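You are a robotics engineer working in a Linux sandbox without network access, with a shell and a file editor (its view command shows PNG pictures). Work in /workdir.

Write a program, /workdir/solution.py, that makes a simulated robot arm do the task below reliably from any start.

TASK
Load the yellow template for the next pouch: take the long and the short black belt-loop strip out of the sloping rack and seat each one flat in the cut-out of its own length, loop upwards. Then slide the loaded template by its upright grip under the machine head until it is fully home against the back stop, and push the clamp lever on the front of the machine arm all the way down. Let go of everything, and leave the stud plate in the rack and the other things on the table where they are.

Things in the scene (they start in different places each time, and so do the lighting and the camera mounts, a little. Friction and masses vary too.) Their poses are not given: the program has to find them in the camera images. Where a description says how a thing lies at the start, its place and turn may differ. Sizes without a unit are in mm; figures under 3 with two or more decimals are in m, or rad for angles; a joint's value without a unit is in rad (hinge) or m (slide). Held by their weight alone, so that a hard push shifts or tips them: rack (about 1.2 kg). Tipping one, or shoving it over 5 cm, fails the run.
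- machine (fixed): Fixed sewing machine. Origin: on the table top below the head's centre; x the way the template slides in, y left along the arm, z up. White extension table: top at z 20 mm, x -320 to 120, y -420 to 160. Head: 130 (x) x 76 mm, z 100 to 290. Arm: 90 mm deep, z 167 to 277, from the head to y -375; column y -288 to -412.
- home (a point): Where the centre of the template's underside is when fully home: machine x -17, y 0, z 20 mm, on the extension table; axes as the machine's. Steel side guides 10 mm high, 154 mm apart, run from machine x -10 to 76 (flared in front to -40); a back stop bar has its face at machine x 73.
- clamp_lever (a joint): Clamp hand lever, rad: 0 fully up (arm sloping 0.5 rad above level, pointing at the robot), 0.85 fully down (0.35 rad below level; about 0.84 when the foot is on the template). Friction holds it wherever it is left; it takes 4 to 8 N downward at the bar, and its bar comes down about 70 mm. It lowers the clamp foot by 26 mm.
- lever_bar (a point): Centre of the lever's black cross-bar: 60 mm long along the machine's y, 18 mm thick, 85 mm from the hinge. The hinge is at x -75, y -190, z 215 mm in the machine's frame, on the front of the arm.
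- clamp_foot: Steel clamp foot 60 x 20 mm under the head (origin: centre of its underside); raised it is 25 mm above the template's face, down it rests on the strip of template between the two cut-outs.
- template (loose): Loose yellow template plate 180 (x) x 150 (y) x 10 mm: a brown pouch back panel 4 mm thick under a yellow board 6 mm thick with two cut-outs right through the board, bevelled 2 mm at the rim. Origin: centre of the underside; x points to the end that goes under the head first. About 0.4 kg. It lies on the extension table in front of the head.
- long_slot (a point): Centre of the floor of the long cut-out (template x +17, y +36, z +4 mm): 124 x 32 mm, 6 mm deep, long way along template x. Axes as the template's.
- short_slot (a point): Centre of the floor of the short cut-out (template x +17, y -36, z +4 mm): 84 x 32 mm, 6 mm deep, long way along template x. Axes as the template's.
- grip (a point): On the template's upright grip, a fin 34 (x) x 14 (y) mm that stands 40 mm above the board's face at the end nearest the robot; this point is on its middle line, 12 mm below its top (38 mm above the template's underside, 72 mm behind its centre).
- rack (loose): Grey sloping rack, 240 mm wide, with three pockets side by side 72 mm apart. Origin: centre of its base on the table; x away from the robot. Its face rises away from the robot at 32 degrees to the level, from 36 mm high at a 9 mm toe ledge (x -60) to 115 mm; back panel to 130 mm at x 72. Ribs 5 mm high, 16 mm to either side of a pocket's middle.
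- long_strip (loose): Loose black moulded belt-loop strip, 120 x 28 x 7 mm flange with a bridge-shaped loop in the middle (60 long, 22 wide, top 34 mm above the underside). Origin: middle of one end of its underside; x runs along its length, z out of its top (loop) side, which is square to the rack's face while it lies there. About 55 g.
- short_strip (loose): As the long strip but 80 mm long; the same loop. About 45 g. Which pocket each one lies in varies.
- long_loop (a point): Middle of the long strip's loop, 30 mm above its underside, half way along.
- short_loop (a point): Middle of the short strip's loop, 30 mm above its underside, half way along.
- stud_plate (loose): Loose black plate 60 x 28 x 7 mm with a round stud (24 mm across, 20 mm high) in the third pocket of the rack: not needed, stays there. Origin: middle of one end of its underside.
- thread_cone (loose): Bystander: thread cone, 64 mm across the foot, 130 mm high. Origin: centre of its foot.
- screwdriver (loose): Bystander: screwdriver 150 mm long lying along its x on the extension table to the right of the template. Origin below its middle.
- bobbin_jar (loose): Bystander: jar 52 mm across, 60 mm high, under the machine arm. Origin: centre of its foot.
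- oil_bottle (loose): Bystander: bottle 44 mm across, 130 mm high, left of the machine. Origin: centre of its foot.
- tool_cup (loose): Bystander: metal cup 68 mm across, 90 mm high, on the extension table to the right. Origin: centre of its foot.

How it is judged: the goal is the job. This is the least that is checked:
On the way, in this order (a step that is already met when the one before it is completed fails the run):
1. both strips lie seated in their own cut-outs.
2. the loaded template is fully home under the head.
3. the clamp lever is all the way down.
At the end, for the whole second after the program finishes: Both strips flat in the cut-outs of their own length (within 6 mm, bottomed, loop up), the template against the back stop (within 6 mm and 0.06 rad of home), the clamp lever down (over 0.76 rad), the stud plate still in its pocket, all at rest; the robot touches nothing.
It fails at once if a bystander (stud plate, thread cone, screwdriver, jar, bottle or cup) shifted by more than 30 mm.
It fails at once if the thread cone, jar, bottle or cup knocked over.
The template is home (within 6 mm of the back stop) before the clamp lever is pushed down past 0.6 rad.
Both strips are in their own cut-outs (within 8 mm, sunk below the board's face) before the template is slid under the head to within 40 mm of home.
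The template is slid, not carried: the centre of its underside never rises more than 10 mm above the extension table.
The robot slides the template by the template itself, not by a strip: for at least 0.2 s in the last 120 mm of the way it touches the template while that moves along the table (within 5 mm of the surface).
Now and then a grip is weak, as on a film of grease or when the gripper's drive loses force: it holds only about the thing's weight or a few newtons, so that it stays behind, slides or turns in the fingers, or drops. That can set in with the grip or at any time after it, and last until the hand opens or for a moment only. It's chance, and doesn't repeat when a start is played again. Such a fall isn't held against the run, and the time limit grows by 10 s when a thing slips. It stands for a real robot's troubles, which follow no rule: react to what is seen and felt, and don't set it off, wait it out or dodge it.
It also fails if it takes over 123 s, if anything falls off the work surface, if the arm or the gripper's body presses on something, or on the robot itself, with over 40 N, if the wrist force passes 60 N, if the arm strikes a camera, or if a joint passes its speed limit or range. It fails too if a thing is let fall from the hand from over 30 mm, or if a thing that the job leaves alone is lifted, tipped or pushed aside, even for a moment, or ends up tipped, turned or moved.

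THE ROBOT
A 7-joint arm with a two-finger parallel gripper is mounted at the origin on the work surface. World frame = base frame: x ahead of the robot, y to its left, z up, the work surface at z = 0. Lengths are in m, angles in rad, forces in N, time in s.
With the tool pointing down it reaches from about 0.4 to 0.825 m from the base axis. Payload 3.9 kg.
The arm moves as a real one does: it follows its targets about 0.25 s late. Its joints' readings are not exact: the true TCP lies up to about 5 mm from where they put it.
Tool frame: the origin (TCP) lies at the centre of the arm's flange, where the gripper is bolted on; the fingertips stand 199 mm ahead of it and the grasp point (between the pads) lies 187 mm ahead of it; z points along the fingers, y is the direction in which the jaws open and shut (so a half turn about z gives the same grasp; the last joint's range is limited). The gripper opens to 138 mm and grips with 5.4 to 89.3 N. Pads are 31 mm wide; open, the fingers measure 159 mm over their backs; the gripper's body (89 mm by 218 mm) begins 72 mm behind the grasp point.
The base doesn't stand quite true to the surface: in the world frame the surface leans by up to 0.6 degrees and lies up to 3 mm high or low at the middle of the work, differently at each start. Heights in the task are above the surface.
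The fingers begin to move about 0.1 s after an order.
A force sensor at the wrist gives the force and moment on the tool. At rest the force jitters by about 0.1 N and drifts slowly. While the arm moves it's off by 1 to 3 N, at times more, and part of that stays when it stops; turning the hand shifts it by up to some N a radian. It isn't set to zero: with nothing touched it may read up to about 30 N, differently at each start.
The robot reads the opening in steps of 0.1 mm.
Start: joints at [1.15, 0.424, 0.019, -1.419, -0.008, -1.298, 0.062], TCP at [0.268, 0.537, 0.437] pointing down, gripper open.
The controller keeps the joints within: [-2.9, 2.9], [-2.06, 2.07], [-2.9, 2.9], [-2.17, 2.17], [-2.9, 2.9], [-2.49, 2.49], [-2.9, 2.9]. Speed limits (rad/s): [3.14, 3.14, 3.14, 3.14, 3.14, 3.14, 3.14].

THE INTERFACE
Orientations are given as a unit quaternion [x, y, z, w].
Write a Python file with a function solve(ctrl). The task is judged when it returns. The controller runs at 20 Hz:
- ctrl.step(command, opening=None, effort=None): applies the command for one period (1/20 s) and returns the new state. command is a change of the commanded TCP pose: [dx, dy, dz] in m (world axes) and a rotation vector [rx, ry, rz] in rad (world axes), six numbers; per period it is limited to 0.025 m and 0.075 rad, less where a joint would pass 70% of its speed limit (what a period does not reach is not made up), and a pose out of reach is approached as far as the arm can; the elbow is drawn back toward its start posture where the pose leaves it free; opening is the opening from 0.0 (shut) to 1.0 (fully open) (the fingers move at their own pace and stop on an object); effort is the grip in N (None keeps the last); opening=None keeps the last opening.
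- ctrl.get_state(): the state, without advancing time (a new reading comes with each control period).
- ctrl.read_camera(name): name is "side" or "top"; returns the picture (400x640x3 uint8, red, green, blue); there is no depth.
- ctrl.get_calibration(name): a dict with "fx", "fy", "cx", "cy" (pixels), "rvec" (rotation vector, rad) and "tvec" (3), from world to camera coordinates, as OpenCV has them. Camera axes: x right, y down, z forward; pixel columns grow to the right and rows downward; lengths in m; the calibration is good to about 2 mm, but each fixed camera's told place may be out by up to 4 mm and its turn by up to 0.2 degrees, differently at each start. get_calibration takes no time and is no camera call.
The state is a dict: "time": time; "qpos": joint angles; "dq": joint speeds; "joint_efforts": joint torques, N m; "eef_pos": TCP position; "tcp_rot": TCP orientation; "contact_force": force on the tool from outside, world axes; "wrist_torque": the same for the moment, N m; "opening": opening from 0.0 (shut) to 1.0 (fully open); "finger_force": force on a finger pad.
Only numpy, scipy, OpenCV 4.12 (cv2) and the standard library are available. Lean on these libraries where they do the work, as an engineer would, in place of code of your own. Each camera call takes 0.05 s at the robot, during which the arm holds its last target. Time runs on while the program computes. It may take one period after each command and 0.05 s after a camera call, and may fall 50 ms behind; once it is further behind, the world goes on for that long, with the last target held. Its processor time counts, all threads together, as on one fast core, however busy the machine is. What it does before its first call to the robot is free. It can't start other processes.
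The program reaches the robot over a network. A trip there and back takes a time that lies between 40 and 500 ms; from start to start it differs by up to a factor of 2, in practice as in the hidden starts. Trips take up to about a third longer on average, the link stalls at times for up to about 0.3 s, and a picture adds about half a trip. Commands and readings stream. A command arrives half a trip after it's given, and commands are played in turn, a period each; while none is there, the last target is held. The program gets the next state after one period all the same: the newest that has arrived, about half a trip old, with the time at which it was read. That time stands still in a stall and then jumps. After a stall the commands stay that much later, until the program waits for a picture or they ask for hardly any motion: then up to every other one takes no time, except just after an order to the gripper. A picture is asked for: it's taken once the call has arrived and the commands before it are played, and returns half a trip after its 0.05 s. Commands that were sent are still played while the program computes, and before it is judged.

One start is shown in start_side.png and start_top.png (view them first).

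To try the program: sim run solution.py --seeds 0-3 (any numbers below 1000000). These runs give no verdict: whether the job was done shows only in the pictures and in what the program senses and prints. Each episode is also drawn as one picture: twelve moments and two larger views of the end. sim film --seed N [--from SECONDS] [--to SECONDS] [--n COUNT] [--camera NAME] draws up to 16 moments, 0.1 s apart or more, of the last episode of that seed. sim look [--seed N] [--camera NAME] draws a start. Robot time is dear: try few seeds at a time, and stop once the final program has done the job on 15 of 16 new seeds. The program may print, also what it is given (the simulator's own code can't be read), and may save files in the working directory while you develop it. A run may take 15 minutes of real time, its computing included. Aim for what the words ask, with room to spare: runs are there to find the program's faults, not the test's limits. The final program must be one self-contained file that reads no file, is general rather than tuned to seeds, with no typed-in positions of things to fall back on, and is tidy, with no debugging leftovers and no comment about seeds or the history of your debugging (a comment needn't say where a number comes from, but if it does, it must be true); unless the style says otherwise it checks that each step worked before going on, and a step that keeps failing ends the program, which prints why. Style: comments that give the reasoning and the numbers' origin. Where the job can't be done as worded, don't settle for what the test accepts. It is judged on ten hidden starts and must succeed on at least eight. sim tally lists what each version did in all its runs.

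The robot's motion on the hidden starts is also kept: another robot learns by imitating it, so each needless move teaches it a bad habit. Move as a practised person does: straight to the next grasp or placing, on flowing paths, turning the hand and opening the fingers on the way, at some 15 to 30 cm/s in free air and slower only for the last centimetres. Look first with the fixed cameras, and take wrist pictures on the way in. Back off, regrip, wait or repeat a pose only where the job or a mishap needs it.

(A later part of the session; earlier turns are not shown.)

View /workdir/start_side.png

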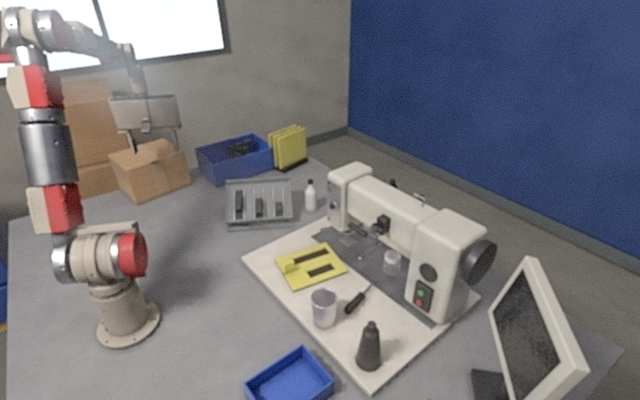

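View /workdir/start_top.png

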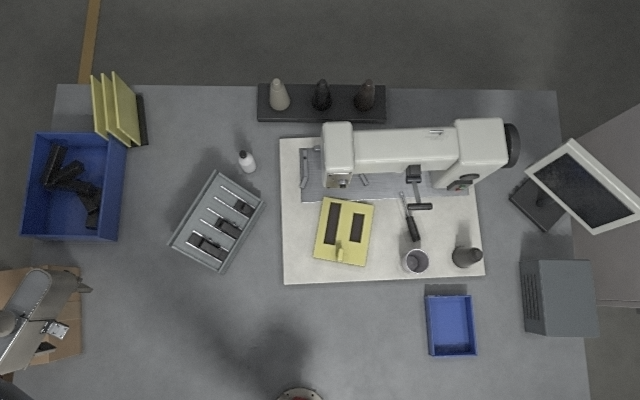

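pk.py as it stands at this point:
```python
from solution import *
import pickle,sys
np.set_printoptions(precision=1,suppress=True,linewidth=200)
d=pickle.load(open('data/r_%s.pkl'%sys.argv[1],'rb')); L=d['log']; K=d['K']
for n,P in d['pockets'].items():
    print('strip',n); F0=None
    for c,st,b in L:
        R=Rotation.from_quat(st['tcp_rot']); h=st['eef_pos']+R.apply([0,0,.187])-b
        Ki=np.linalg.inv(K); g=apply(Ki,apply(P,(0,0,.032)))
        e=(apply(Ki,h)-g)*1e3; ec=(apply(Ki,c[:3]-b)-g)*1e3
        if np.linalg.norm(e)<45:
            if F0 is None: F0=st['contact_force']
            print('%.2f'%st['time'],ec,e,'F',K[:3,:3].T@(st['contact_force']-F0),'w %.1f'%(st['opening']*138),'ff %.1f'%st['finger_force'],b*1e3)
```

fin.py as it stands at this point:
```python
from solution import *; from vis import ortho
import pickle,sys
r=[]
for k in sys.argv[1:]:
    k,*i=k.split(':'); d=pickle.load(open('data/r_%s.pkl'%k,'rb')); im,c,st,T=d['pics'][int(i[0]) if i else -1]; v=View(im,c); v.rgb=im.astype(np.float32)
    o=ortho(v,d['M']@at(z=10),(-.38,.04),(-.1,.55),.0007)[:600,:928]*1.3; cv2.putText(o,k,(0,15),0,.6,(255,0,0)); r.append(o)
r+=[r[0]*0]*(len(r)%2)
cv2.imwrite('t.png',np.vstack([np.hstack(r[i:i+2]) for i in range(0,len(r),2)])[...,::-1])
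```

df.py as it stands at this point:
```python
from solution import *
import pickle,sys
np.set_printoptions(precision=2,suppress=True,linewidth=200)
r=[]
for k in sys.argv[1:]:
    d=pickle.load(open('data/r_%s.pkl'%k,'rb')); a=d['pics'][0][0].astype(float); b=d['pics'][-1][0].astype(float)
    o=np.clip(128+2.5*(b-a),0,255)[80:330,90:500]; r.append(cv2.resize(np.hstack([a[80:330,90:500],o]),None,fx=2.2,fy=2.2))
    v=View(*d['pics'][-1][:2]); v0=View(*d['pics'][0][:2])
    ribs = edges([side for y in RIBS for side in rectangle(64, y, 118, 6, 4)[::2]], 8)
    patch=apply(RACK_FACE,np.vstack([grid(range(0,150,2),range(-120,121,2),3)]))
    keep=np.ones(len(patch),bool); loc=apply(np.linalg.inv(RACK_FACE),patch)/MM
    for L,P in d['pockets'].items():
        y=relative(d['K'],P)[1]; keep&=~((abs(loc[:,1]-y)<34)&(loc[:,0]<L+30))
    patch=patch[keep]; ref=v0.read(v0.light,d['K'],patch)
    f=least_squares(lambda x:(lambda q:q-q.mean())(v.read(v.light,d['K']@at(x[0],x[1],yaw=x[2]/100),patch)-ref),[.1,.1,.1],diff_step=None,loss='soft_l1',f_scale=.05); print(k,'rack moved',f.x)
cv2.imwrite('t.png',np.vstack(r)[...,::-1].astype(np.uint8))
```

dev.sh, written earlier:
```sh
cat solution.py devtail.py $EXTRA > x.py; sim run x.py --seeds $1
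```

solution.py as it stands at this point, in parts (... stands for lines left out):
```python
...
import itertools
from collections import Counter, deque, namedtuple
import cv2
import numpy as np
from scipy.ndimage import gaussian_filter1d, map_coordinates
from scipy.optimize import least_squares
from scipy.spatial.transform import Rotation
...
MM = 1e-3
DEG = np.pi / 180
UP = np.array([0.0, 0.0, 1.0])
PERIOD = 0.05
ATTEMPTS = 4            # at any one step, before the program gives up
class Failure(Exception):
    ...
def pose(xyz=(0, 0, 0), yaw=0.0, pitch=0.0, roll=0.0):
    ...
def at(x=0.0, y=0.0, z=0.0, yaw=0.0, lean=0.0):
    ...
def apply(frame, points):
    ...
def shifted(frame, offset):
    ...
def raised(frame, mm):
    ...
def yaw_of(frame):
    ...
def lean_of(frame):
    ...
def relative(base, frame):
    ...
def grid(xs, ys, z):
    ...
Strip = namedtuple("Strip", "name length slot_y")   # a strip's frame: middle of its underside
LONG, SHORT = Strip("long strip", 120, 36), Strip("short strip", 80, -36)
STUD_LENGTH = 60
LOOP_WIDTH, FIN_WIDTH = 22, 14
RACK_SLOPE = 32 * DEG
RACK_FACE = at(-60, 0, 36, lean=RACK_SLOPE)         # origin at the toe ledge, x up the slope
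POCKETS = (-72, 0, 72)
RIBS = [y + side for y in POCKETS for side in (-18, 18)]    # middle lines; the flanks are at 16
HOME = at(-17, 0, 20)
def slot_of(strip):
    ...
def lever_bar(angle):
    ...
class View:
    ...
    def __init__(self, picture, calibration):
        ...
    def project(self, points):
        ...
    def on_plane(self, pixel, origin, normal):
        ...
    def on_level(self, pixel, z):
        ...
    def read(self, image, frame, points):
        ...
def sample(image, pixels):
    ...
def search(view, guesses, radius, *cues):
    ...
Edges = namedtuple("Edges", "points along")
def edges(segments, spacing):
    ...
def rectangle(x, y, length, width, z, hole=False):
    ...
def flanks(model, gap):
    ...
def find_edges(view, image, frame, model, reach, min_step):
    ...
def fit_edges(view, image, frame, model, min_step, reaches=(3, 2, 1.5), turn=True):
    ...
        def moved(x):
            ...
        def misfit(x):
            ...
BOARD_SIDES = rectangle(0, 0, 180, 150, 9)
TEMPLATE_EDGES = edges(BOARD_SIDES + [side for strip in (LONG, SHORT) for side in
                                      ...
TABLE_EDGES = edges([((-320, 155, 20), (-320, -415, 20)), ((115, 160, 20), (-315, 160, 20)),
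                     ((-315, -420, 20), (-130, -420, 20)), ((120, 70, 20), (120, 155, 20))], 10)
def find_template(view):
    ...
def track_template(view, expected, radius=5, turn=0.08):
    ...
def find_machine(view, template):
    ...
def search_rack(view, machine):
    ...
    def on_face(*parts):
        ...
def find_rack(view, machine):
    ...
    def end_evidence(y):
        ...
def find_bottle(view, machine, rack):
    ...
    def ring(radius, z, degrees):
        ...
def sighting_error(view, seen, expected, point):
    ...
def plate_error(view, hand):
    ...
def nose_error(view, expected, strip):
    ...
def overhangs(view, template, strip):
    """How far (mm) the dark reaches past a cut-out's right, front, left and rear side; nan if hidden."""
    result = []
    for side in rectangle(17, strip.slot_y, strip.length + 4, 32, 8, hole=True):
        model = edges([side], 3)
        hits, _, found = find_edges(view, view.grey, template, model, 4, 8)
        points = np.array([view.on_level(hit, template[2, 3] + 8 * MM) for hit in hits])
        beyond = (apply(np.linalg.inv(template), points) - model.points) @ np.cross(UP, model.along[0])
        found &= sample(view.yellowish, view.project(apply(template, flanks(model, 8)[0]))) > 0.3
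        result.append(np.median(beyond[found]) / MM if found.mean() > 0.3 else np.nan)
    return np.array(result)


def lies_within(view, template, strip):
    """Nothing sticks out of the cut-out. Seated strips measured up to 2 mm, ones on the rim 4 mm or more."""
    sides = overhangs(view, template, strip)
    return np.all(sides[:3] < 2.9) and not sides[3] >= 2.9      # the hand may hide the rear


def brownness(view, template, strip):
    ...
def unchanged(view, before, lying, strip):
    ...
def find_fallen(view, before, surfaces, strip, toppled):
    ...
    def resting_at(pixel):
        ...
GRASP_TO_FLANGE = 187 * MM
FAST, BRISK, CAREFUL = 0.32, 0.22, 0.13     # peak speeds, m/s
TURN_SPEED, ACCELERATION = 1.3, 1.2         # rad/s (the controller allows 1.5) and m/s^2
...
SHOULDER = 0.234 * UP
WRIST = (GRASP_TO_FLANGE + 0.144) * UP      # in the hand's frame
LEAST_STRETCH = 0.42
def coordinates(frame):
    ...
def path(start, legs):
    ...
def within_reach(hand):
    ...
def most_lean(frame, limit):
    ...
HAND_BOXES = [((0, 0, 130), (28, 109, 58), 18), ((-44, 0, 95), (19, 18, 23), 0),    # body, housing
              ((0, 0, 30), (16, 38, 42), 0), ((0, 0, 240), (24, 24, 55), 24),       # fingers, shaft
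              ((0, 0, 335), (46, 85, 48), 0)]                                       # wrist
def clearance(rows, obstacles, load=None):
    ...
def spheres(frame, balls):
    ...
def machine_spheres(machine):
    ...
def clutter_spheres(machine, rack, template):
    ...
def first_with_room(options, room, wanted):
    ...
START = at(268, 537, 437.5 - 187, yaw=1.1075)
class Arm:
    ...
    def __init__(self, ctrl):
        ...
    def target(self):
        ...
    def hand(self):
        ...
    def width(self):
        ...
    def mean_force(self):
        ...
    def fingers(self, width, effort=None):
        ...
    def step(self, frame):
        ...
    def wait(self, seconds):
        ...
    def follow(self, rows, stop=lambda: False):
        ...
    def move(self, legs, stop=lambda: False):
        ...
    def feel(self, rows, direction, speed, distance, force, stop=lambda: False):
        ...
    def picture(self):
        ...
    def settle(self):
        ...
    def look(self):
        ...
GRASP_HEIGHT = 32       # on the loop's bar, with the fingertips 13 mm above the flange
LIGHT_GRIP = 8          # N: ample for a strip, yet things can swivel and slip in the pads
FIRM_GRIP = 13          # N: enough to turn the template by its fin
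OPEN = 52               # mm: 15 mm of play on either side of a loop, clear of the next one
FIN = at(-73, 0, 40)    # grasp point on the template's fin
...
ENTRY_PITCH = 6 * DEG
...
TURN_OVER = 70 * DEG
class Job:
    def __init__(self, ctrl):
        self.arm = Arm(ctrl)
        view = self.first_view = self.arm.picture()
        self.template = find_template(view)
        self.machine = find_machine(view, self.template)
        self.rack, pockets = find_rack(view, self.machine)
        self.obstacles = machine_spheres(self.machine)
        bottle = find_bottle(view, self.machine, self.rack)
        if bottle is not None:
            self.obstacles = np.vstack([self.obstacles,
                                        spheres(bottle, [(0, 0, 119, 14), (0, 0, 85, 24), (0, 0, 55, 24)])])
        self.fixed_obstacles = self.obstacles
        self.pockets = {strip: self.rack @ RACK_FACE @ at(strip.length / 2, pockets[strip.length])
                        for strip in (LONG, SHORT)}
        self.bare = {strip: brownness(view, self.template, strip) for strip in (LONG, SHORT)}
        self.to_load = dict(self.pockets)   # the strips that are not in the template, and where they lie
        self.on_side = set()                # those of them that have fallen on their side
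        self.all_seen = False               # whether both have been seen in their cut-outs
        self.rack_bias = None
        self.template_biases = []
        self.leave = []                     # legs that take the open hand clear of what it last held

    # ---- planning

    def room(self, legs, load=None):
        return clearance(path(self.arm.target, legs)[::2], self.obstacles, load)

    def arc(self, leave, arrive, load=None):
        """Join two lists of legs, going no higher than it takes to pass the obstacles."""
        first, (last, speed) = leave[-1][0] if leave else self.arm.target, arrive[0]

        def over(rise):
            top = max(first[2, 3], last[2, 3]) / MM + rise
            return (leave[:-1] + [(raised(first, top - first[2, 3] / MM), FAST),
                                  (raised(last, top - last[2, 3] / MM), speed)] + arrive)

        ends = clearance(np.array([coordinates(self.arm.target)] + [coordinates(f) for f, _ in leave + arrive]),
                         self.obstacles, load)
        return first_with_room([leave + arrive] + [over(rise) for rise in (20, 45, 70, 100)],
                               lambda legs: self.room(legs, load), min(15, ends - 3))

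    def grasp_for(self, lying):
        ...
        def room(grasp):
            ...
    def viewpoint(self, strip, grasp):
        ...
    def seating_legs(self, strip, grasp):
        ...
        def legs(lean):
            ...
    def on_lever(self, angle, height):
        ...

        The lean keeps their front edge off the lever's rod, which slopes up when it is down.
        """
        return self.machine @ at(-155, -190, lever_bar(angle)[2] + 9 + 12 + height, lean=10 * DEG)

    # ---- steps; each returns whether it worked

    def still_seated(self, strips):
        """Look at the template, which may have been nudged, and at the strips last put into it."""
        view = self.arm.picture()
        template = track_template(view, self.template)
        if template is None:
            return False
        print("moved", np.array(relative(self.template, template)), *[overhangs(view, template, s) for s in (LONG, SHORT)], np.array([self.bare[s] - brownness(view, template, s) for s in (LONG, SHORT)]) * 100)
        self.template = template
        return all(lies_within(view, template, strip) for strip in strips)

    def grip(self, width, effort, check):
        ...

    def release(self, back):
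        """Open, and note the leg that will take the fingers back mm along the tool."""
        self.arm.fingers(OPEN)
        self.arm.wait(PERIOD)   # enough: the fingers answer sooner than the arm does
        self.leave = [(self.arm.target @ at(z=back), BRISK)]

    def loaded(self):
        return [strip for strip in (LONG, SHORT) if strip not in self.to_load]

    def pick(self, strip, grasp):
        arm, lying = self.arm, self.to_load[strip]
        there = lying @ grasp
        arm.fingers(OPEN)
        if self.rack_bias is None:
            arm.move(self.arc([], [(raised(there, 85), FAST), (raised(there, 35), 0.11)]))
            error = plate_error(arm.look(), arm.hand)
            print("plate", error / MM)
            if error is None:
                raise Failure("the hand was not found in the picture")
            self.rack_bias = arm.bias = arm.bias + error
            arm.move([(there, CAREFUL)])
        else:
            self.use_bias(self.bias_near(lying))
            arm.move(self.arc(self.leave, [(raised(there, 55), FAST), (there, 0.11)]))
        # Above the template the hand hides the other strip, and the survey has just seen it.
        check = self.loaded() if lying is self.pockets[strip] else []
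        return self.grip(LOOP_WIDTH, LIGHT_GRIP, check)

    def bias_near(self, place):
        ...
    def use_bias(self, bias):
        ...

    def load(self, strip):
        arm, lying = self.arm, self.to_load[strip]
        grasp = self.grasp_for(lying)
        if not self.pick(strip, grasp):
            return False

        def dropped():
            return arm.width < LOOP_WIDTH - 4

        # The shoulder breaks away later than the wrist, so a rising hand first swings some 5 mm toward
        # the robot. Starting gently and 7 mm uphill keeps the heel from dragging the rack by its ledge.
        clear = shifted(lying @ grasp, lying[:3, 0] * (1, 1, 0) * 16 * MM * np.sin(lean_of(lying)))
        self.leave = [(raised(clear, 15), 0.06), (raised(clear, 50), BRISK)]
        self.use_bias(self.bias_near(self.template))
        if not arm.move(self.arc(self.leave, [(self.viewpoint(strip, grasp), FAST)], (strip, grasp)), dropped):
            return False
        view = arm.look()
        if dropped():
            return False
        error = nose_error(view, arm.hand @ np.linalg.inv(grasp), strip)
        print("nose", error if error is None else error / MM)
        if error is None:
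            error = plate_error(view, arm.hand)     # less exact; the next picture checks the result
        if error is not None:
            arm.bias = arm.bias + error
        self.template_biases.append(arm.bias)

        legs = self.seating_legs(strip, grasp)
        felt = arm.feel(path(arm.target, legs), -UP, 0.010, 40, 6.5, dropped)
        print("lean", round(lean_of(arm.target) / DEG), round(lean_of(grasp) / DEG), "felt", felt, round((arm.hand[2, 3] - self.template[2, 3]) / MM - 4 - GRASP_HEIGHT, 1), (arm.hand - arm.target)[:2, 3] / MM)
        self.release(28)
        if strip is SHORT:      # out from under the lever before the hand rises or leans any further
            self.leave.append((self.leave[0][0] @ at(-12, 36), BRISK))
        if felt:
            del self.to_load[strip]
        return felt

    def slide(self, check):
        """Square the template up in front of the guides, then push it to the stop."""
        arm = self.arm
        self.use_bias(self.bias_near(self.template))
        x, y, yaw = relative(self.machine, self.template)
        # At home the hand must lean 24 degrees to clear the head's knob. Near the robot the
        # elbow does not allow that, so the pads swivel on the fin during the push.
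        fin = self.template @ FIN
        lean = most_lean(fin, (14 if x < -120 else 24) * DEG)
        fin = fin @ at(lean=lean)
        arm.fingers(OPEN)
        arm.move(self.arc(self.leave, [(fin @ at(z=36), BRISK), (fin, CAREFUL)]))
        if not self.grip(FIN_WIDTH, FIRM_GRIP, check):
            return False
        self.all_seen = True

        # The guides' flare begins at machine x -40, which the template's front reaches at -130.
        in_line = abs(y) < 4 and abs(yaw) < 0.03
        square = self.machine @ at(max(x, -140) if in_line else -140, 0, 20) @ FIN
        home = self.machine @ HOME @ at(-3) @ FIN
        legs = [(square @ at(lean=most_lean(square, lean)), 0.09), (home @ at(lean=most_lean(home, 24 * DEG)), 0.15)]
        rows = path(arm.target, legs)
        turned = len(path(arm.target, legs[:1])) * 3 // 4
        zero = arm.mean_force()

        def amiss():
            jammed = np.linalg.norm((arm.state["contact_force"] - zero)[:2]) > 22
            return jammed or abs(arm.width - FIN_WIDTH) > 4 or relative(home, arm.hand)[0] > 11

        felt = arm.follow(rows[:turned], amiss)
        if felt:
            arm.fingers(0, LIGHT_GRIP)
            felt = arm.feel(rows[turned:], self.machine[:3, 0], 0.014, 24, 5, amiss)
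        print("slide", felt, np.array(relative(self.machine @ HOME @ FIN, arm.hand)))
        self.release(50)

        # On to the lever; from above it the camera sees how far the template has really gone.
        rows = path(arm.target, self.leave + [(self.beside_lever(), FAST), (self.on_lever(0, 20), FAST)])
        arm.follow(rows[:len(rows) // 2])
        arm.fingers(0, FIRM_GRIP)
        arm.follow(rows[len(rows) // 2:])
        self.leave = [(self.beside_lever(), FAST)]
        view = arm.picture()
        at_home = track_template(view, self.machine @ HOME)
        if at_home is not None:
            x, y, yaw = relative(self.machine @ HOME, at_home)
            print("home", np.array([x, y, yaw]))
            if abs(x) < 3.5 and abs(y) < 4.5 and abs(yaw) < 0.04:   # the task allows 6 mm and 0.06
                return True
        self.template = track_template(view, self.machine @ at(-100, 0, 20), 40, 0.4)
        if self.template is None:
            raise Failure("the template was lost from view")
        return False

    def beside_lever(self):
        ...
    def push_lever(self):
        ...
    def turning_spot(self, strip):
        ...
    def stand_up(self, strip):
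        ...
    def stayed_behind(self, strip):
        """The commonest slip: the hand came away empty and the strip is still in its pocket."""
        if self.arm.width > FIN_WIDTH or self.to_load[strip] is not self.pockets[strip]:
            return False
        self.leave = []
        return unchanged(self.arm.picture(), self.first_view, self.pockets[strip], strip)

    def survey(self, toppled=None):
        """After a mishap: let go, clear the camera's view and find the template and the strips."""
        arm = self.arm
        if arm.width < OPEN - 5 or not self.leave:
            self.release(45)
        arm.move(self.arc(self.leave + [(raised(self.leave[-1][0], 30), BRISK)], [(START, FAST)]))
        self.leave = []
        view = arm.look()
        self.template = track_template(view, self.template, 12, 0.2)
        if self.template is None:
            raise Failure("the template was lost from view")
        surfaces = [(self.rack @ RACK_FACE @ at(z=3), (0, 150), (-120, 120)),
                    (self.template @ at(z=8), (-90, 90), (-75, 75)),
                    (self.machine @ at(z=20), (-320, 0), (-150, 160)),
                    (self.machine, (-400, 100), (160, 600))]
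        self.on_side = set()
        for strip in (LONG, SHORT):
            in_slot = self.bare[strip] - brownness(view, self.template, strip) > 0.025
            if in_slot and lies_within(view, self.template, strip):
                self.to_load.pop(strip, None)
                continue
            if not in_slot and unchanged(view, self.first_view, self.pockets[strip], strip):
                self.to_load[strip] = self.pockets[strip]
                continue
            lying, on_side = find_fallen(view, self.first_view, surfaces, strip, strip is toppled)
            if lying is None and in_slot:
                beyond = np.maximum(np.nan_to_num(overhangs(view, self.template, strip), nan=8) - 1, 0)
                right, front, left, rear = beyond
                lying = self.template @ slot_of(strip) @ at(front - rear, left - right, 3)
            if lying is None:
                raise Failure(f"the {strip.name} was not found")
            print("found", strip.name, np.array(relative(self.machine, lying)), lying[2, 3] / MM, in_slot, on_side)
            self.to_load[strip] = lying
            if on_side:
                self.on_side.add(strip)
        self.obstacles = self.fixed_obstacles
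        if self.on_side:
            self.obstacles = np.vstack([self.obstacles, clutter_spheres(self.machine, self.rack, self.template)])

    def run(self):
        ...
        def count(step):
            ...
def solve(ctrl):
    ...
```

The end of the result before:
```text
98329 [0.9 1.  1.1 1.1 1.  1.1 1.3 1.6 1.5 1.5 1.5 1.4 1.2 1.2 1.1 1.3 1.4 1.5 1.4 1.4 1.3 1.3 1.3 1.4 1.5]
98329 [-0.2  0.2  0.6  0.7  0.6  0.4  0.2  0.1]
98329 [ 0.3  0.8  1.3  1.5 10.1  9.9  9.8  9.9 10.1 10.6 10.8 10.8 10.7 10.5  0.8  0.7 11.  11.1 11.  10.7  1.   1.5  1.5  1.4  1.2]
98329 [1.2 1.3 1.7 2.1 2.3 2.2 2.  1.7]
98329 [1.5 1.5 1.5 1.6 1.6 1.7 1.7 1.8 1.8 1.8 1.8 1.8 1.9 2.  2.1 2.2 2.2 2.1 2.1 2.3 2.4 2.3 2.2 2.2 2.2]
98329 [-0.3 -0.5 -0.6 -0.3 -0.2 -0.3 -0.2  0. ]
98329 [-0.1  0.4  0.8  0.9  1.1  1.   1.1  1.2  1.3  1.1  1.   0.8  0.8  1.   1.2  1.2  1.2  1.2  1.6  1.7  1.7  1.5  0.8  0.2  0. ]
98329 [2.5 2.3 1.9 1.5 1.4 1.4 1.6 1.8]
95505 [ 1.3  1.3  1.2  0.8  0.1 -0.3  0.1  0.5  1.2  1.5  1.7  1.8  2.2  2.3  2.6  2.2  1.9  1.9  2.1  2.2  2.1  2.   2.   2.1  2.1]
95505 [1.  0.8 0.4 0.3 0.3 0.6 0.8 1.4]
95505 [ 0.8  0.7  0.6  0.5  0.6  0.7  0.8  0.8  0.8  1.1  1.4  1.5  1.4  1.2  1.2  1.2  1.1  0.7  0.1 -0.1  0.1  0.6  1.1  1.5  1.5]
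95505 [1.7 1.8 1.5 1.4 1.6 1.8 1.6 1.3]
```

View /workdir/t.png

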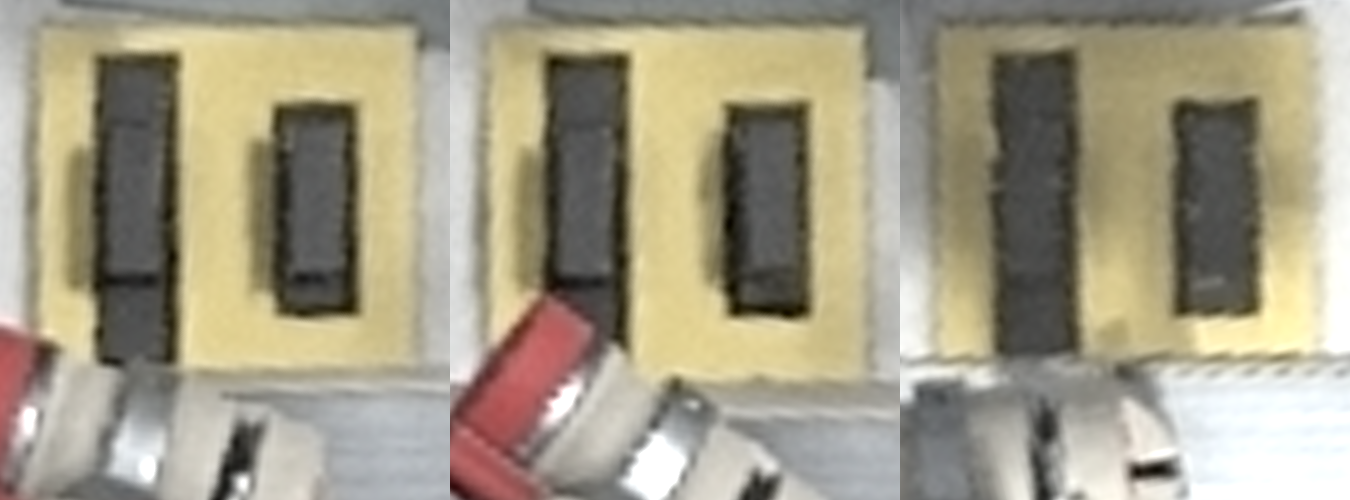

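```bash
cd /workdir && cat > oh2.py <<'E'
from solution import *
import solution as S, pickle,sys,glob,copy
np.set_printoptions(precision=1,suppress=True,linewidth=200)
for f in sorted(glob.glob('data/r_*.pkl')):
    d=pickle.load(open(f,'rb'))
    if len(d['pics'][0])<4: continue
    v0=View(*d['pics'][0][:2]); T0=find_template(v0)
    for i,(im,c,st,T) in enumerate(d['pics']):
        if T is None or st['opening']*138<45 or i<3: continue
        v=View(im,c); T=track_template(v,T)
        if T is None: continue
        w=copy.copy(v); w.grey=v.light*80
        for s in (LONG,SHORT):
            b=brownness(v0,T0,s)-brownness(v,T,s)
            if b>.02: print(f[7:12],i,s.name[:5],'%.1f'%(b*100),overhangs(v,T,s),overhangs(w,T,s))
E
python3 oh2.py 2>&1 | grep -v WARN
```

```text
94356 3 long  6.5 [0.7 1.2 1.4 0.6] [0.  0.9 1.1 0.8]
94356 5 long  6.3 [1.  1.1 1.6 nan] [0.3 0.8 1.3 nan]
94356 5 short 4.0 [0.9 0.5 1.9 1.1] [0.3 0.1 1.6 1. ]
95505 3 long  5.5 [1.3 0.  1.1 1.1] [ 0.8 -0.3  0.7  0.8]
95505 5 long  6.9 [1.3 0.3 1.2 nan] [0.7 0.  0.8 nan]
95505 5 short 6.3 [1.9 0.7 0.8 1.6] [1.5 0.4 0.5 1.4]
96668 4 long  4.3 [1.  0.6 1.1 1. ] [0.6 0.3 0.9 0.9]
96668 6 long  5.6 [1.  0.3 1.4 0.4] [ 0.5 -0.   1.2  0.3]
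96668 6 short 4.6 [1.4 1.7 1.6 0.2] [ 1.   1.4  1.4 -0. ]
97232 3 long  6.5 [ 1.8 -0.1  0.6  1.5] [ 1.3 -0.4  0.2  1.2]
97232 5 long  6.3 [ 1.8 -0.1  1.1  nan] [ 1.3 -0.5  0.9  nan]
97232 5 short 6.5 [1.8 0.9 0.5 1.5] [1.1 0.1 0.1 1.1]
98329 3 long  6.1 [1.5 0.6 0.6 1. ] [0.9 0.4 0.4 0.8]
98329 5 long  6.2 [1.4 0.  0.6 nan] [ 0.9 -0.3  0.4  nan]
98329 5 short 6.0 [1.3 0.3 9.9 1.8] [ 0.8 -0.   0.5  1.6]
98329 6 long  6.2 [1.6 0.3 0.5 1. ] [ 1.  -0.1  0.2  0.6]
98329 6 short 5.0 [1.8 0.3 1.1 1. ] [ 1.5 -0.2  0.8  0.5]
98329 7 long  6.5 [ 1.6 -0.5  0.6  nan] [ 1.2 -1.   0.3  nan]
98329 7 short 5.0 [ 1.9 -0.3  1.1  1.7] [ 1.6 -0.8  0.7  1.3]
```

```bash
cd /workdir && python3 - <<'E'
s=open('solution.py').read()
def rep(a,b):
    global s
    assert s.count(a)==1,(s.count(a),a); s=s.replace(a,b)
rep("        hits, _, found = find_edges(view, view.grey, template, model, 4, 8)\n",
    "        # By ratio, the step to black is far greater than the step at the loop's shadow.\n        hits, _, found = find_edges(view, view.light, template, model, 4, 0.1)\n")
rep('''    """Nothing sticks out of the cut-out. Seated strips measured up to 2 mm, ones on the rim 4 mm or more."""
    sides = overhangs(view, template, strip)
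    return np.all(sides[:3] < 2.9) and not sides[3] >= 2.9      # the hand may hide the rear''',
'''    """Nothing sticks out past the 2 mm bevel, give or take the blur; the hand may hide the rear."""
    sides = overhangs(view, template, strip)
    return np.all(sides[:3] < 2.6) and not sides[3] >= 2.6''')
rep('''    def arc(self, leave, arrive, load=None):
        """Join two lists of legs, going no higher than it takes to pass the obstacles."""
''','''    def way_to(self, arrive, load=None):
        """Join the way out to these legs, going no higher than it takes to pass the obstacles."""
        leave, self.leave = self.leave, []
''')
s=s.replace("self.arc([], ","self.way_to(").replace("self.arc(self.leave, ","self.way_to(")
rep('''        if arm.width < OPEN - 5 or not self.leave:
            self.release(45)
        arm.move(self.arc(self.leave + [(raised(self.leave[-1][0], 30), BRISK)], [(START, FAST)]))
        self.leave = []
''','''        if not self.leave:
            self.release(45)
        self.leave.append((raised(self.leave[-1][0], 30), BRISK))
        arm.move(self.way_to([(START, FAST)]))
''')
rep('''        self.arm.fingers(OPEN)
        self.arm.wait(PERIOD)   # enough: the fingers answer sooner than the arm does
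''','''        if self.arm.width > FIN_WIDTH - 4:      # empty, they may have slid in between the loops
            self.arm.fingers(OPEN)
            self.arm.wait(PERIOD)               # enough: the fingers answer sooner than the arm does
''')
rep('''        self.leave = []
        return unchanged(''','''        return unchanged(''')
rep("        return all(lies_within(view, template, strip) for strip in strips)\n","        return all(self.in_slot(view, strip) and lies_within(view, template, strip) for strip in strips)\n")
rep("    def still_seated(self, strips):",'''    def in_slot(self, view, strip):
        """A strip takes 0.04 or more off the floor's brownness, the hand's shadow less than 0.01."""
        return self.bare[strip] - brownness(view, self.template, strip) > 0.025

    def still_seated(self, strips):''')
rep("in_slot = self.bare[strip] - brownness(view, self.template, strip) > 0.025","in_slot = self.in_slot(view, strip)")
a=s.index("        # The guides' flare begins"); b=s.index('        print("slide"')
s=s[:a]+'''        zero = arm.mean_force()
        home = self.machine @ HOME @ at(-3) @ FIN

        def amiss():
            jammed = np.linalg.norm((arm.state["contact_force"] - zero)[:2]) > 22
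            return jammed or abs(arm.width - FIN_WIDTH) > 4 or relative(home, arm.hand)[0] > 11

        # A corner catches on the guides' flare (machine x -40) unless the template is in line by
        # then. The arm trails sideways, so that is finished with the front 20 mm short of it.
        held = True
        if abs(y) > 3 or abs(yaw) > 0.03:
            square = self.machine @ at(-150, 0, 20) @ FIN
            held = arm.move([(square @ at(lean=most_lean(square, lean)), 0.09)], amiss)
        rows = path(arm.target, [(home @ at(lean=most_lean(home, 24 * DEG)), 0.15)])
        start = len(rows) // 4
        felt = False
        if held and arm.follow(rows[:start], amiss):
            arm.fingers(0, LIGHT_GRIP)
            felt = arm.feel(rows[start:], self.machine[:3, 0], 0.014, 24, 5, amiss)
'''+s[b:]
rep('''        rows = path(arm.target, self.leave + [(self.beside_lever(), FAST), (self.on_lever(0, 20), FAST)])''','''        rows = path(arm.target, self.leave + [(self.beside_lever(), FAST), (self.on_lever(0, 20), FAST)])''')
open('solution.py','w').write(s)
E
grep -n "self.arc\|way_to" solution.py; python3 pk.py 96668 | awk '/strip 80/{f=1} f' | awk 'NR%2==0' | head -70
```

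```text
736:    def way_to(self, arrive, load=None):
849:            arm.move(self.way_to([(raised(there, 85), FAST), (raised(there, 35), 0.11)]))
858:            arm.move(self.way_to([(raised(there, 55), FAST), (there, 0.11)]))
888:        if not arm.move(self.way_to([(self.viewpoint(strip, grasp), FAST)], (strip, grasp)), dropped):
922:        arm.move(self.way_to([(fin @ at(z=36), BRISK), (fin, CAREFUL)]))
1007:        legs = self.way_to([(raised(lowest, 110), FAST), (raised(lowest, 36), CAREFUL)])
1034:        arm.move(self.way_to([(START, FAST)]))
25.67 [0. 0. 0.] [-1.6  2.2 44. ] F [0. 0. 0.] w 52.0 ff 0.0 [3.5 8.7 0. ]
26.40 [0. 0. 0.] [-0.   0.2  0.3] F [-0.5 -1.1 -0.6] w 52.0 ff 0.0 [3.5 8.7 0. ]
26.49 [0. 0. 0.] [0.1 0.5 0.1] F [-0.8 -1.4 -0.8] w 52.0 ff 0.0 [3.5 8.7 0. ]
26.61 [0. 0. 0.] [ 0.1  0.4 -0.1] F [-0.7 -1.4 -0.8] w 52.0 ff 0.0 [3.5 8.7 0. ]
26.71 [0. 0. 0.] [ 0.1  0.5 -0.2] F [-0.7 -1.2 -0.7] w 52.0 ff 0.0 [3.5 8.7 0. ]
26.81 [0. 0. 0.] [ 0.1  0.5 -0.2] F [-0.7 -1.1 -0.5] w 48.9 ff 0.0 [3.5 8.7 0. ]
26.90 [0. 0. 0.] [ 0.1  0.6 -0.2] F [-0.8 -1.3 -0.6] w 28.9 ff 0.0 [3.5 8.7 0. ]
27.00 [-1.3 -1.3 -0. ] [-1.  -0.1 -0.2] F [-2.4 -0.9  1.4] w 22.0 ff 8.0 [ 3.2 10.5  0. ]
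27.11 [-0.9 -1.3  0.8] [-1.  -0.2 -0.2] F [-1.6 -0.8  0.9] w 22.0 ff 8.0 [ 3.2 10.5  0. ]
27.15 [ 0.8 -1.3  4.4] [-1.  -0.2 -0.2] F [-1.2 -1.   0.3] w 22.0 ff 8.0 [ 3.2 10.5  0. ]
27.31 [ 3.4 -1.3  9.6] [-1.1 -0.3 -0.3] F [-0.5 -1.2  0.7] w 22.0 ff 8.0 [ 3.2 10.5  0. ]
27.40 [ 5.3 -1.3 17.7] [-1.2 -0.3 -0.3] F [ 0.3 -1.4  1.1] w 22.0 ff 8.0 [ 3.2 10.5  0. ]
27.51 [ 4.6 -2.4 32.5] [-1.2 -0.2 -0.3] F [ 1.  -1.7  3.4] w 22.0 ff 8.0 [ 3.2 10.5  0. ]
27.60 [ 0.  -6.2 45.7] [-1.2 -0.2 -0.3] F [ 1.9 -2.2  2.4] w 22.0 ff 8.0 [ 3.2 10.5  0. ]
27.70 [ -8.9 -13.7  48.7] [-1.2  0.4 -0.1] F [ 1.7 -1.9  0. ] w 22.0 ff 8.0 [ 3.2 10.5  0. ]
27.81 [-22.5 -25.2  47.4] [-1.2  1.8  0.4] F [-0.5 -1.  -0.9] w 22.0 ff 8.0 [ 3.2 10.5  0. ]
27.91 [-40.4 -40.3  45.8] [-0.1  1.6  5.5] F [-1.1 -0.4 -1.8] w 22.0 ff 8.0 [ 3.2 10.5  0. ]
28.01 [-61.7 -58.3  43.9] [ 2.1 -0.5 18. ] F [-0.9 -2.5 -1.1] w 22.0 ff 8.0 [ 3.2 10.5  0. ]
28.11 [-85.3 -78.1  41.8] [ 1.6 -3.  31.5] F [-1.2 -1.1 -0.5] w 22.0 ff 8.0 [ 3.2 10.5  0. ]
28.21 [-109.7  -98.6   39.6] [-2.2 -6.1 40.6] F [-0.3 -1.1 -0.6] w 22.0 ff 8.0 [ 3.2 10.5  0. ]
```

```bash
cd /workdir && python3 pk.py 96668 | awk '/strip 80/{exit} {print}' | awk 'NR%2==0' | tail -62
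```

```text
4.19 [ 0.  0. 35.] [ 1.7  2.6 44.4] F [0. 0. 0.] w 52.0 ff 0.0 [0. 0. 0.]
4.28 [ 0.  0. 35.] [ 1.9  3.1 40. ] F [-1.2  0.1  0.3] w 52.0 ff 0.0 [0. 0. 0.]
4.39 [ 0.  0. 35.] [ 1.7  2.8 36.9] F [-1.   0.   0.3] w 52.0 ff 0.0 [0. 0. 0.]
4.50 [ 0.  0. 35.] [ 1.2  1.9 35.8] F [-0.7 -0.4  0.5] w 52.0 ff 0.0 [0. 0. 0.]
5.24 [-9.  -2.2 34.7] [-9.3 -2.2 34.5] F [-1.2  0.   0.6] w 52.0 ff 0.0 [3.5 8.7 0. ]
5.35 [-7.8 -1.9 29.9] [-9.3 -2.2 34.5] F [-1.3  0.   0.6] w 52.0 ff 0.0 [3.5 8.7 0. ]
5.45 [-4.9 -1.2 18.9] [-9.3 -2.2 34.5] F [-1.3 -0.1  0.5] w 52.0 ff 0.0 [3.5 8.7 0. ]
5.55 [-1.9 -0.5  7.2] [-9.3 -2.2 34.4] F [-1.2 -0.   0.4] w 52.0 ff 0.0 [3.5 8.7 0. ]
5.63 [-0.2 -0.   0.8] [-9.3 -2.2 34.4] F [-1.2 -0.1  0.4] w 52.0 ff 0.0 [3.5 8.7 0. ]
5.75 [0. 0. 0.] [-9.  -2.3 34.3] F [-1.6 -0.   1. ] w 52.0 ff 0.0 [3.5 8.7 0. ]
5.85 [0. 0. 0.] [-7.9 -2.6 31.2] F [-0.9 -0.4  1.5] w 52.0 ff 0.0 [3.5 8.7 0. ]
5.95 [0. 0. 0.] [-6.2 -2.  23.3] F [-1.  -0.3  1.2] w 52.0 ff 0.0 [3.5 8.7 0. ]
6.05 [0. 0. 0.] [-4.  -0.9 13.8] F [-1.1 -0.4  1.5] w 52.0 ff 0.0 [3.5 8.7 0. ]
6.13 [0. 0. 0.] [-2.5 -0.3  7.4] F [-1.5 -0.2  0.6] w 52.0 ff 0.0 [3.5 8.7 0. ]
6.24 [0. 0. 0.] [-1.2 -0.1  3. ] F [-0.7 -0.   0.8] w 52.0 ff 0.0 [3.5 8.7 0. ]
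6.35 [0. 0. 0.] [-0.6 -0.1  1.2] F [-1.1 -0.2  0.6] w 52.0 ff 0.0 [3.5 8.7 0. ]
6.44 [0. 0. 0.] [-0.3 -0.1  0.6] F [-1.2  0.1  0.4] w 52.0 ff 0.0 [3.5 8.7 0. ]
6.54 [0. 0. 0.] [-0.   0.1  0.3] F [-1.2 -0.1  0.7] w 52.0 ff 0.0 [3.5 8.7 0. ]
6.65 [0. 0. 0.] [0.  0.1 0.1] F [-1.  -0.   0.8] w 52.0 ff 0.0 [3.5 8.7 0. ]
6.74 [0. 0. 0.] [-0.2 -0.1 -0. ] F [-1.  -0.3  0.6] w 52.0 ff 0.0 [3.5 8.7 0. ]
6.85 [0. 0. 0.] [-0.6 -0.6 -0.2] F [-1.  -0.   0.6] w 46.1 ff 0.0 [3.5 8.7 0. ]
6.95 [0. 0. 0.] [-1.2 -1.1 -0.4] F [-2.8 -1.3  4.8] w 22.4 ff 3.6 [3.5 8.7 0. ]
7.05 [0.1 0.  0.1] [-1.2 -1.  -0.5] F [-2.7 -0.1  2.3] w 22.0 ff 8.0 [3.5 8.7 0. ]
7.15 [1.1 0.  2.2] [-1.2 -1.  -0.5] F [-2.5  0.4  2.6] w 22.0 ff 8.0 [3.5 8.7 0. ]
7.25 [3.3 0.  7. ] [-0.5 -0.5 -0.5] F [-1.3 -0.1  0.2] w 22.0 ff 2.2 [3.5 8.7 0. ]
7.35 [ 5.8  0.  12.7] [-0.2 -0.4 -0.5] F [-0.7 -0.2  0.1] w 22.0 ff 2.1 [3.5 8.7 0. ]
7.45 [ 6.5 -0.2 24.5] [-0.6 -0.4 -0.8] F [-0.8 -0.3  0.2] w 22.1 ff 2.1 [3.5 8.7 0. ]
7.55 [ 3.1 -1.6 39.4] [-0.6 -0.4 -0.8] F [-0.7 -0.3  0.5] w 22.1 ff 2.1 [3.5 8.7 0. ]
7.63 [-5.5 -4.8 46.6] [-0.7 -0.4 -0.9] F [-1.1 -0.   0.5] w 22.1 ff 2.1 [3.5 8.7 0. ]
7.75 [-19.9 -10.3  44.3] [-2.5  0.7 -1.8] F [-2.3 -0.8  0. ] w 22.0 ff 2.1 [3.5 8.7 0. ]
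7.85 [-39.9 -18.   40. ] [-1.5  0.8  1.3] F [-1.9  0.  -1.1] w 22.0 ff 2.1 [3.5 8.7 0. ]
7.95 [-64.6 -27.4  34.8] [ 1.1 -1.  12.3] F [-0.6 -0.4  0.8] w 22.0 ff 2.1 [3.5 8.7 0. ]
8.05 [-92.6 -38.   28.9] [ 2.  -1.8 26.1] F [ 0.5 -0.4  1.2] w 5.3 ff 0.0 [3.5 8.7 0. ]
8.14 [-92.8 -38.   29.3] [-0.5 -2.2 36.3] F [-1.7 -0.2  0.9] w 0.8 ff 0.0 [3.5 8.7 0. ]
8.24 [-96.3 -36.8  36.6] [-2.9 -4.  44.7] F [ 1.1 -2.   2.8] w 0.4 ff 0.0 [3.5 8.7 0. ]
15.58 [0. 0. 0.] [-5.5 -6.7 36.5] F [-0.5 -0.6  0.3] w 52.0 ff 0.0 [3.5 8.7 0. ]
15.68 [0. 0. 0.] [-2.  -1.8 25.5] F [-0.5  0.1  0. ] w 52.0 ff 0.0 [3.5 8.7 0. ]
15.77 [0. 0. 0.] [ 0.2  1.4 17.2] F [-1.1 -0.3 -0.3] w 52.0 ff 0.0 [3.5 8.7 0. ]
15.88 [0. 0. 0.] [2.3 4.9 8.3] F [-0.1  0.5 -0. ] w 52.0 ff 0.0 [3.5 8.7 0. ]
15.98 [0. 0. 0.] [2.6 4.8 4. ] F [-1.1 -0.  -0.4] w 52.0 ff 0.0 [3.5 8.7 0. ]
16.08 [0. 0. 0.] [0.9 1.9 1.7] F [-1.1 -0.4 -0.3] w 52.0 ff 0.0 [3.5 8.7 0. ]
16.18 [0. 0. 0.] [-1.  -1.4  0.6] F [-0.9 -0.7  0.1] w 52.0 ff 0.0 [3.5 8.7 0. ]
16.27 [0. 0. 0.] [-2.2 -3.5  0.2] F [-0.9  0.3  0.5] w 52.0 ff 0.0 [3.5 8.7 0. ]
16.38 [0. 0. 0.] [-3.1 -5.3  0. ] F [-0.8 -0.1  0.7] w 52.0 ff 0.0 [3.5 8.7 0. ]
16.48 [0. 0. 0.] [-2.6 -4.4 -0. ] F [-0.8  0.1  1. ] w 52.0 ff 0.0 [3.5 8.7 0. ]
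16.58 [0. 0. 0.] [-1.7 -2.7 -0.1] F [-0.6 -0.2  0.5] w 52.0 ff 0.0 [3.5 8.7 0. ]
16.68 [0. 0. 0.] [-1.1 -1.6 -0.1] F [-0.6 -0.5  0.6] w 46.1 ff 0.0 [3.5 8.7 0. ]
16.78 [0. 0. 0.] [-0.5 -0.4 -0.1] F [-0.   2.2 -3.3] w 22.0 ff 7.9 [3.5 8.7 0. ]
16.88 [0.1 0.  0.1] [-0.3 -0.4 -0.1] F [-1.9  0.2  2.5] w 22.0 ff 8.0 [3.5 8.7 0. ]
16.98 [1.1 0.  2.2] [-0.4 -0.4 -0.1] F [-1.8  0.5  2.4] w 22.0 ff 8.0 [3.5 8.7 0. ]
17.08 [3.3 0.  7. ] [-0.3 -0.4 -0.1] F [-3.2  0.2  3. ] w 22.0 ff 8.0 [3.5 8.7 0. ]
17.18 [ 5.8  0.  12.7] [-0.3 -0.4 -0.1] F [-3.8 -0.2  4.1] w 22.0 ff 8.0 [3.5 8.7 0. ]
17.26 [ 6.5 -0.2 24.5] [-0.3 -0.4 -0.1] F [-4.3 -0.4  5.1] w 22.0 ff 8.0 [3.5 8.7 0. ]
17.38 [ 3.1 -1.6 39.4] [-0.3 -0.4 -0.1] F [-4.6 -0.7  5.4] w 22.0 ff 8.0 [3.5 8.7 0. ]
17.48 [-5.5 -4.8 46.6] [-0.3 -0.4 -0.1] F [-4.8 -1.2  5.8] w 22.0 ff 8.0 [3.5 8.7 0. ]
17.57 [-19.8 -10.3  44.3] [-0.3  1.  -0.2] F [-5.6 -2.9  7.6] w 22.0 ff 8.0 [3.5 8.7 0. ]
17.67 [-39.9 -18.   40. ] [0.8 3.8 0.2] F [-1.2 -3.6 -0.9] w 22.0 ff 8.0 [3.5 8.7 0. ]
17.77 [-64.6 -27.4  34.8] [2.3 4.7 7.4] F [-0.2 -0.4  0.2] w 22.0 ff 8.0 [3.5 8.7 0. ]
17.86 [-92.5 -38.   28.9] [ 3.9  4.3 20.3] F [-0.6 -0.2  0.3] w 22.0 ff 8.0 [3.5 8.7 0. ]
17.98 [-121.7  -49.2   22.7] [ 1.4  3.3 35.6] F [-1.2  0.7  1.3] w 22.0 ff 8.0 [3.5 8.7 0. ]
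18.08 [-150.2  -60.1   16.7] [-1.2  1.4 43.8] F [ 2.5 -0.8  2. ] w 22.0 ff 8.0 [3.5 8.7 0. ]
```

```bash
cd /workdir && python3 fin.py 96668:0 96668:2 96668:3 96668:1 2>&1 | grep -v WARN; python3 - <<'E'
from solution import *
import pickle
d=pickle.load(open('data/r_96668.pkl','rb')); V=[View(*p[:2]) for p in d['pics']]; lying=d['pockets'][120]; strip=LONG
patch = grid(np.arange(-strip.length / 2, strip.length / 2 + 15, 3), range(-21, 22, 3), 7); then=V[0].read(V[0].light,lying,patch)
print(V[0].eye)
for v in V[1:]: print(max(np.corrcoef(then, v.read(v.light, lying @ at(x, y), patch))[0, 1] for x in (-3, 0, 3) for y in (-4, -2, 0, 2, 4)))
E
```

View /workdir/t.png

```text
[ 0.35802064 -0.04182577  1.29974904]
0.43225988519275743
0.9600741073210267
0.0935460487457199
0.08518913564862111
0.0664824650522105
0.12064349645947975
0.12185553527128637
0.11366495280657883
```

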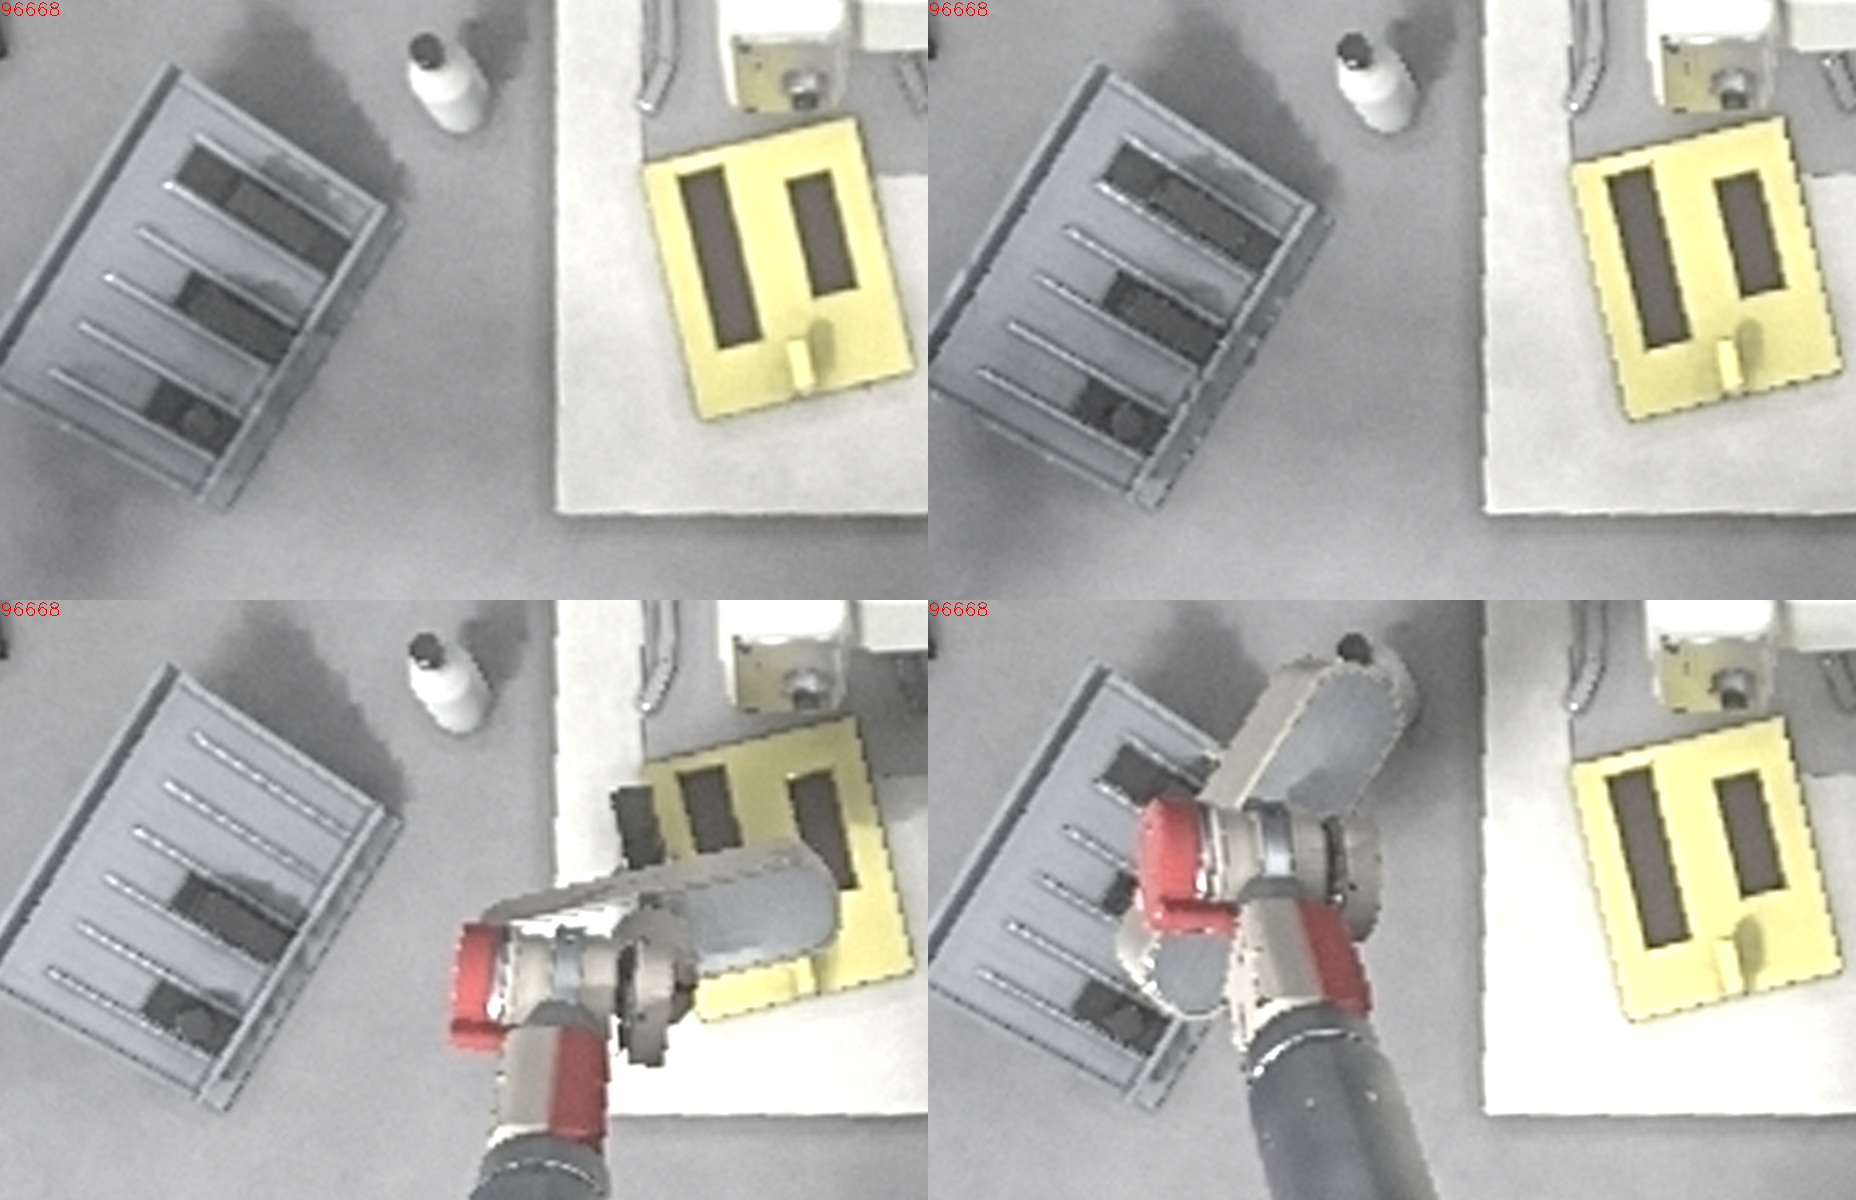

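```bash
cd /workdir && python3 - <<'E'
s=open('solution.py').read()
def rep(a,b):
    global s
    assert s.count(a)==1,(s.count(a),a); s=s.replace(a,b)
rep("if self.arm.width > FIN_WIDTH or self.to_load","if not self.dropped() or self.to_load")
rep('''
        def dropped():
            return arm.width < LOOP_WIDTH - 4

''','\n')
s=s.replace("(strip, grasp)), dropped)","(strip, grasp)), self.dropped)").replace("if dropped():","if self.dropped():").replace("6.5, dropped)","6.5, self.dropped)")
rep("    def loaded(self):",'''    def dropped(self):
        return self.arm.width < LOOP_WIDTH - 4

    def loaded(self):''')
open('solution.py','w').write(s)
E
sh dev.sh 61,31,100 2>&1 | grep -v -E "WARN|settle" | tee o.txt; sim tally | tail -2; I=$(grep -oP "^ +id \K\d+" o.txt); python3 df.py $I
```

```text
seed 61: ran (34.56 s, 0.33 s of it while the program computed)
  peaks (forces smoothed over 0.04 s; joint_speed as a share of its limit): {'wrist_N': 24.3, 'joint_speed': 0.56}
  printed:
    plate [-1.35  3.73  0.  ]
    nose [1.27 1.8  0.  ]
    lean 6 0 felt True -1.1 [ 0.08 -0.04]
    moved [ 0.11 -0.11 -0.  ] [0.17 0.74 0.09 0.27] [-0.44 -0.57 -0.29 -0.1 ] [5.15 0.39]
    nose [-0.96 -0.08  0.  ]
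    lean 6 0 felt True -1.1 [2.05 1.01]
    moved [ 0.03  0.19 -0.01] [-0.06  0.33  0.06   nan] [0.2  1.14 0.12  nan] [4.94 3.61]
    slide True [ 2.45 -1.29  0.  ]
    home [-1.15  0.11  0.01]
    lever True -2.3
    id 96762 t 32.5
seed 31: ran (35.83 s, 0.36 s of it while the program computed)
  peaks (forces smoothed over 0.04 s; joint_speed as a share of its limit): {'wrist_N': 22.01, 'joint_speed': 0.5}
  printed:
    plate [-4.41 -0.02 -0.  ]
    nose None
    lean 6 0 felt True -1.3 [ 0.04 -0.14]
    moved [0.2  0.23 0.  ] [0.56 0.06 0.86 1.03] [ 0.25 -0.87 -0.45  0.22] [ 5.82 -0.05]
    nose [ 0.55 -0.67 -0.  ]
    lean 8 0 felt True -1.2 [ 0.24 -0.  ]
    moved [ 0.63  0.05 -0.01] [ 0.43 -0.3   0.66   nan] [ 0.36 -0.09 -0.38  0.77] [4.84 6.64]
    slide True [ 1.14 -1.34 -0.01]
    home [ 0.1  -0.24  0.01]
    lever True 1.2
    id 2325 t 34.0
seed 100: ran (37.13 s, 0.35 s of it while the program computed)
  peaks (forces smoothed over 0.04 s; joint_speed as a share of its limit): {'wrist_N': 26.34, 'joint_speed': 0.34}
  printed:
    plate [3.69 9.57 0.  ]
    nose [0.03 0.05 0.  ]
    lean 6 0 felt True -0.3 [0.03 0.12]
    moved [-0.09 -0.21 -0.  ] [0.7  0.45 0.9  0.71] [-0.64 -0.48  0.41  0.25] [4.31 0.14]
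    nose [ 1.91  1.17 -0.  ]
    lean 6 0 felt True -1.3 [2.44 0.58]
    moved [ 0.01 -0.   -0.01] [ 0.82 -0.24  1.06  0.1 ] [1.68 0.08 0.96 0.37] [5.43 5.09]
    slide True [1.22 0.07 0.  ]
    home [-0.85  1.85 -0.  ]
    lever True 0.6
    id 96668 t 35.0
seed 31 drawn, picture: /workdir/pics/film_31_31.png
seed 61 drawn, picture: /workdir/pics/film_31_61.png
seed 100 drawn, picture: /workdir/pics/film_31_100.png
3 run
version 10, x.py: 3 runs, on seeds 31,61,100; peak wrist force 26 N, highest fall 1 mm, largest shift of a thing to be left alone 1 mm
The program as it stands hasn't run.
96762 rack moved [ 0.02 -0.04 -0.08]
2325 rack moved [ 0.07  0.72 -0.93]
96668 rack moved [-0.3   0.45  0.32]
```

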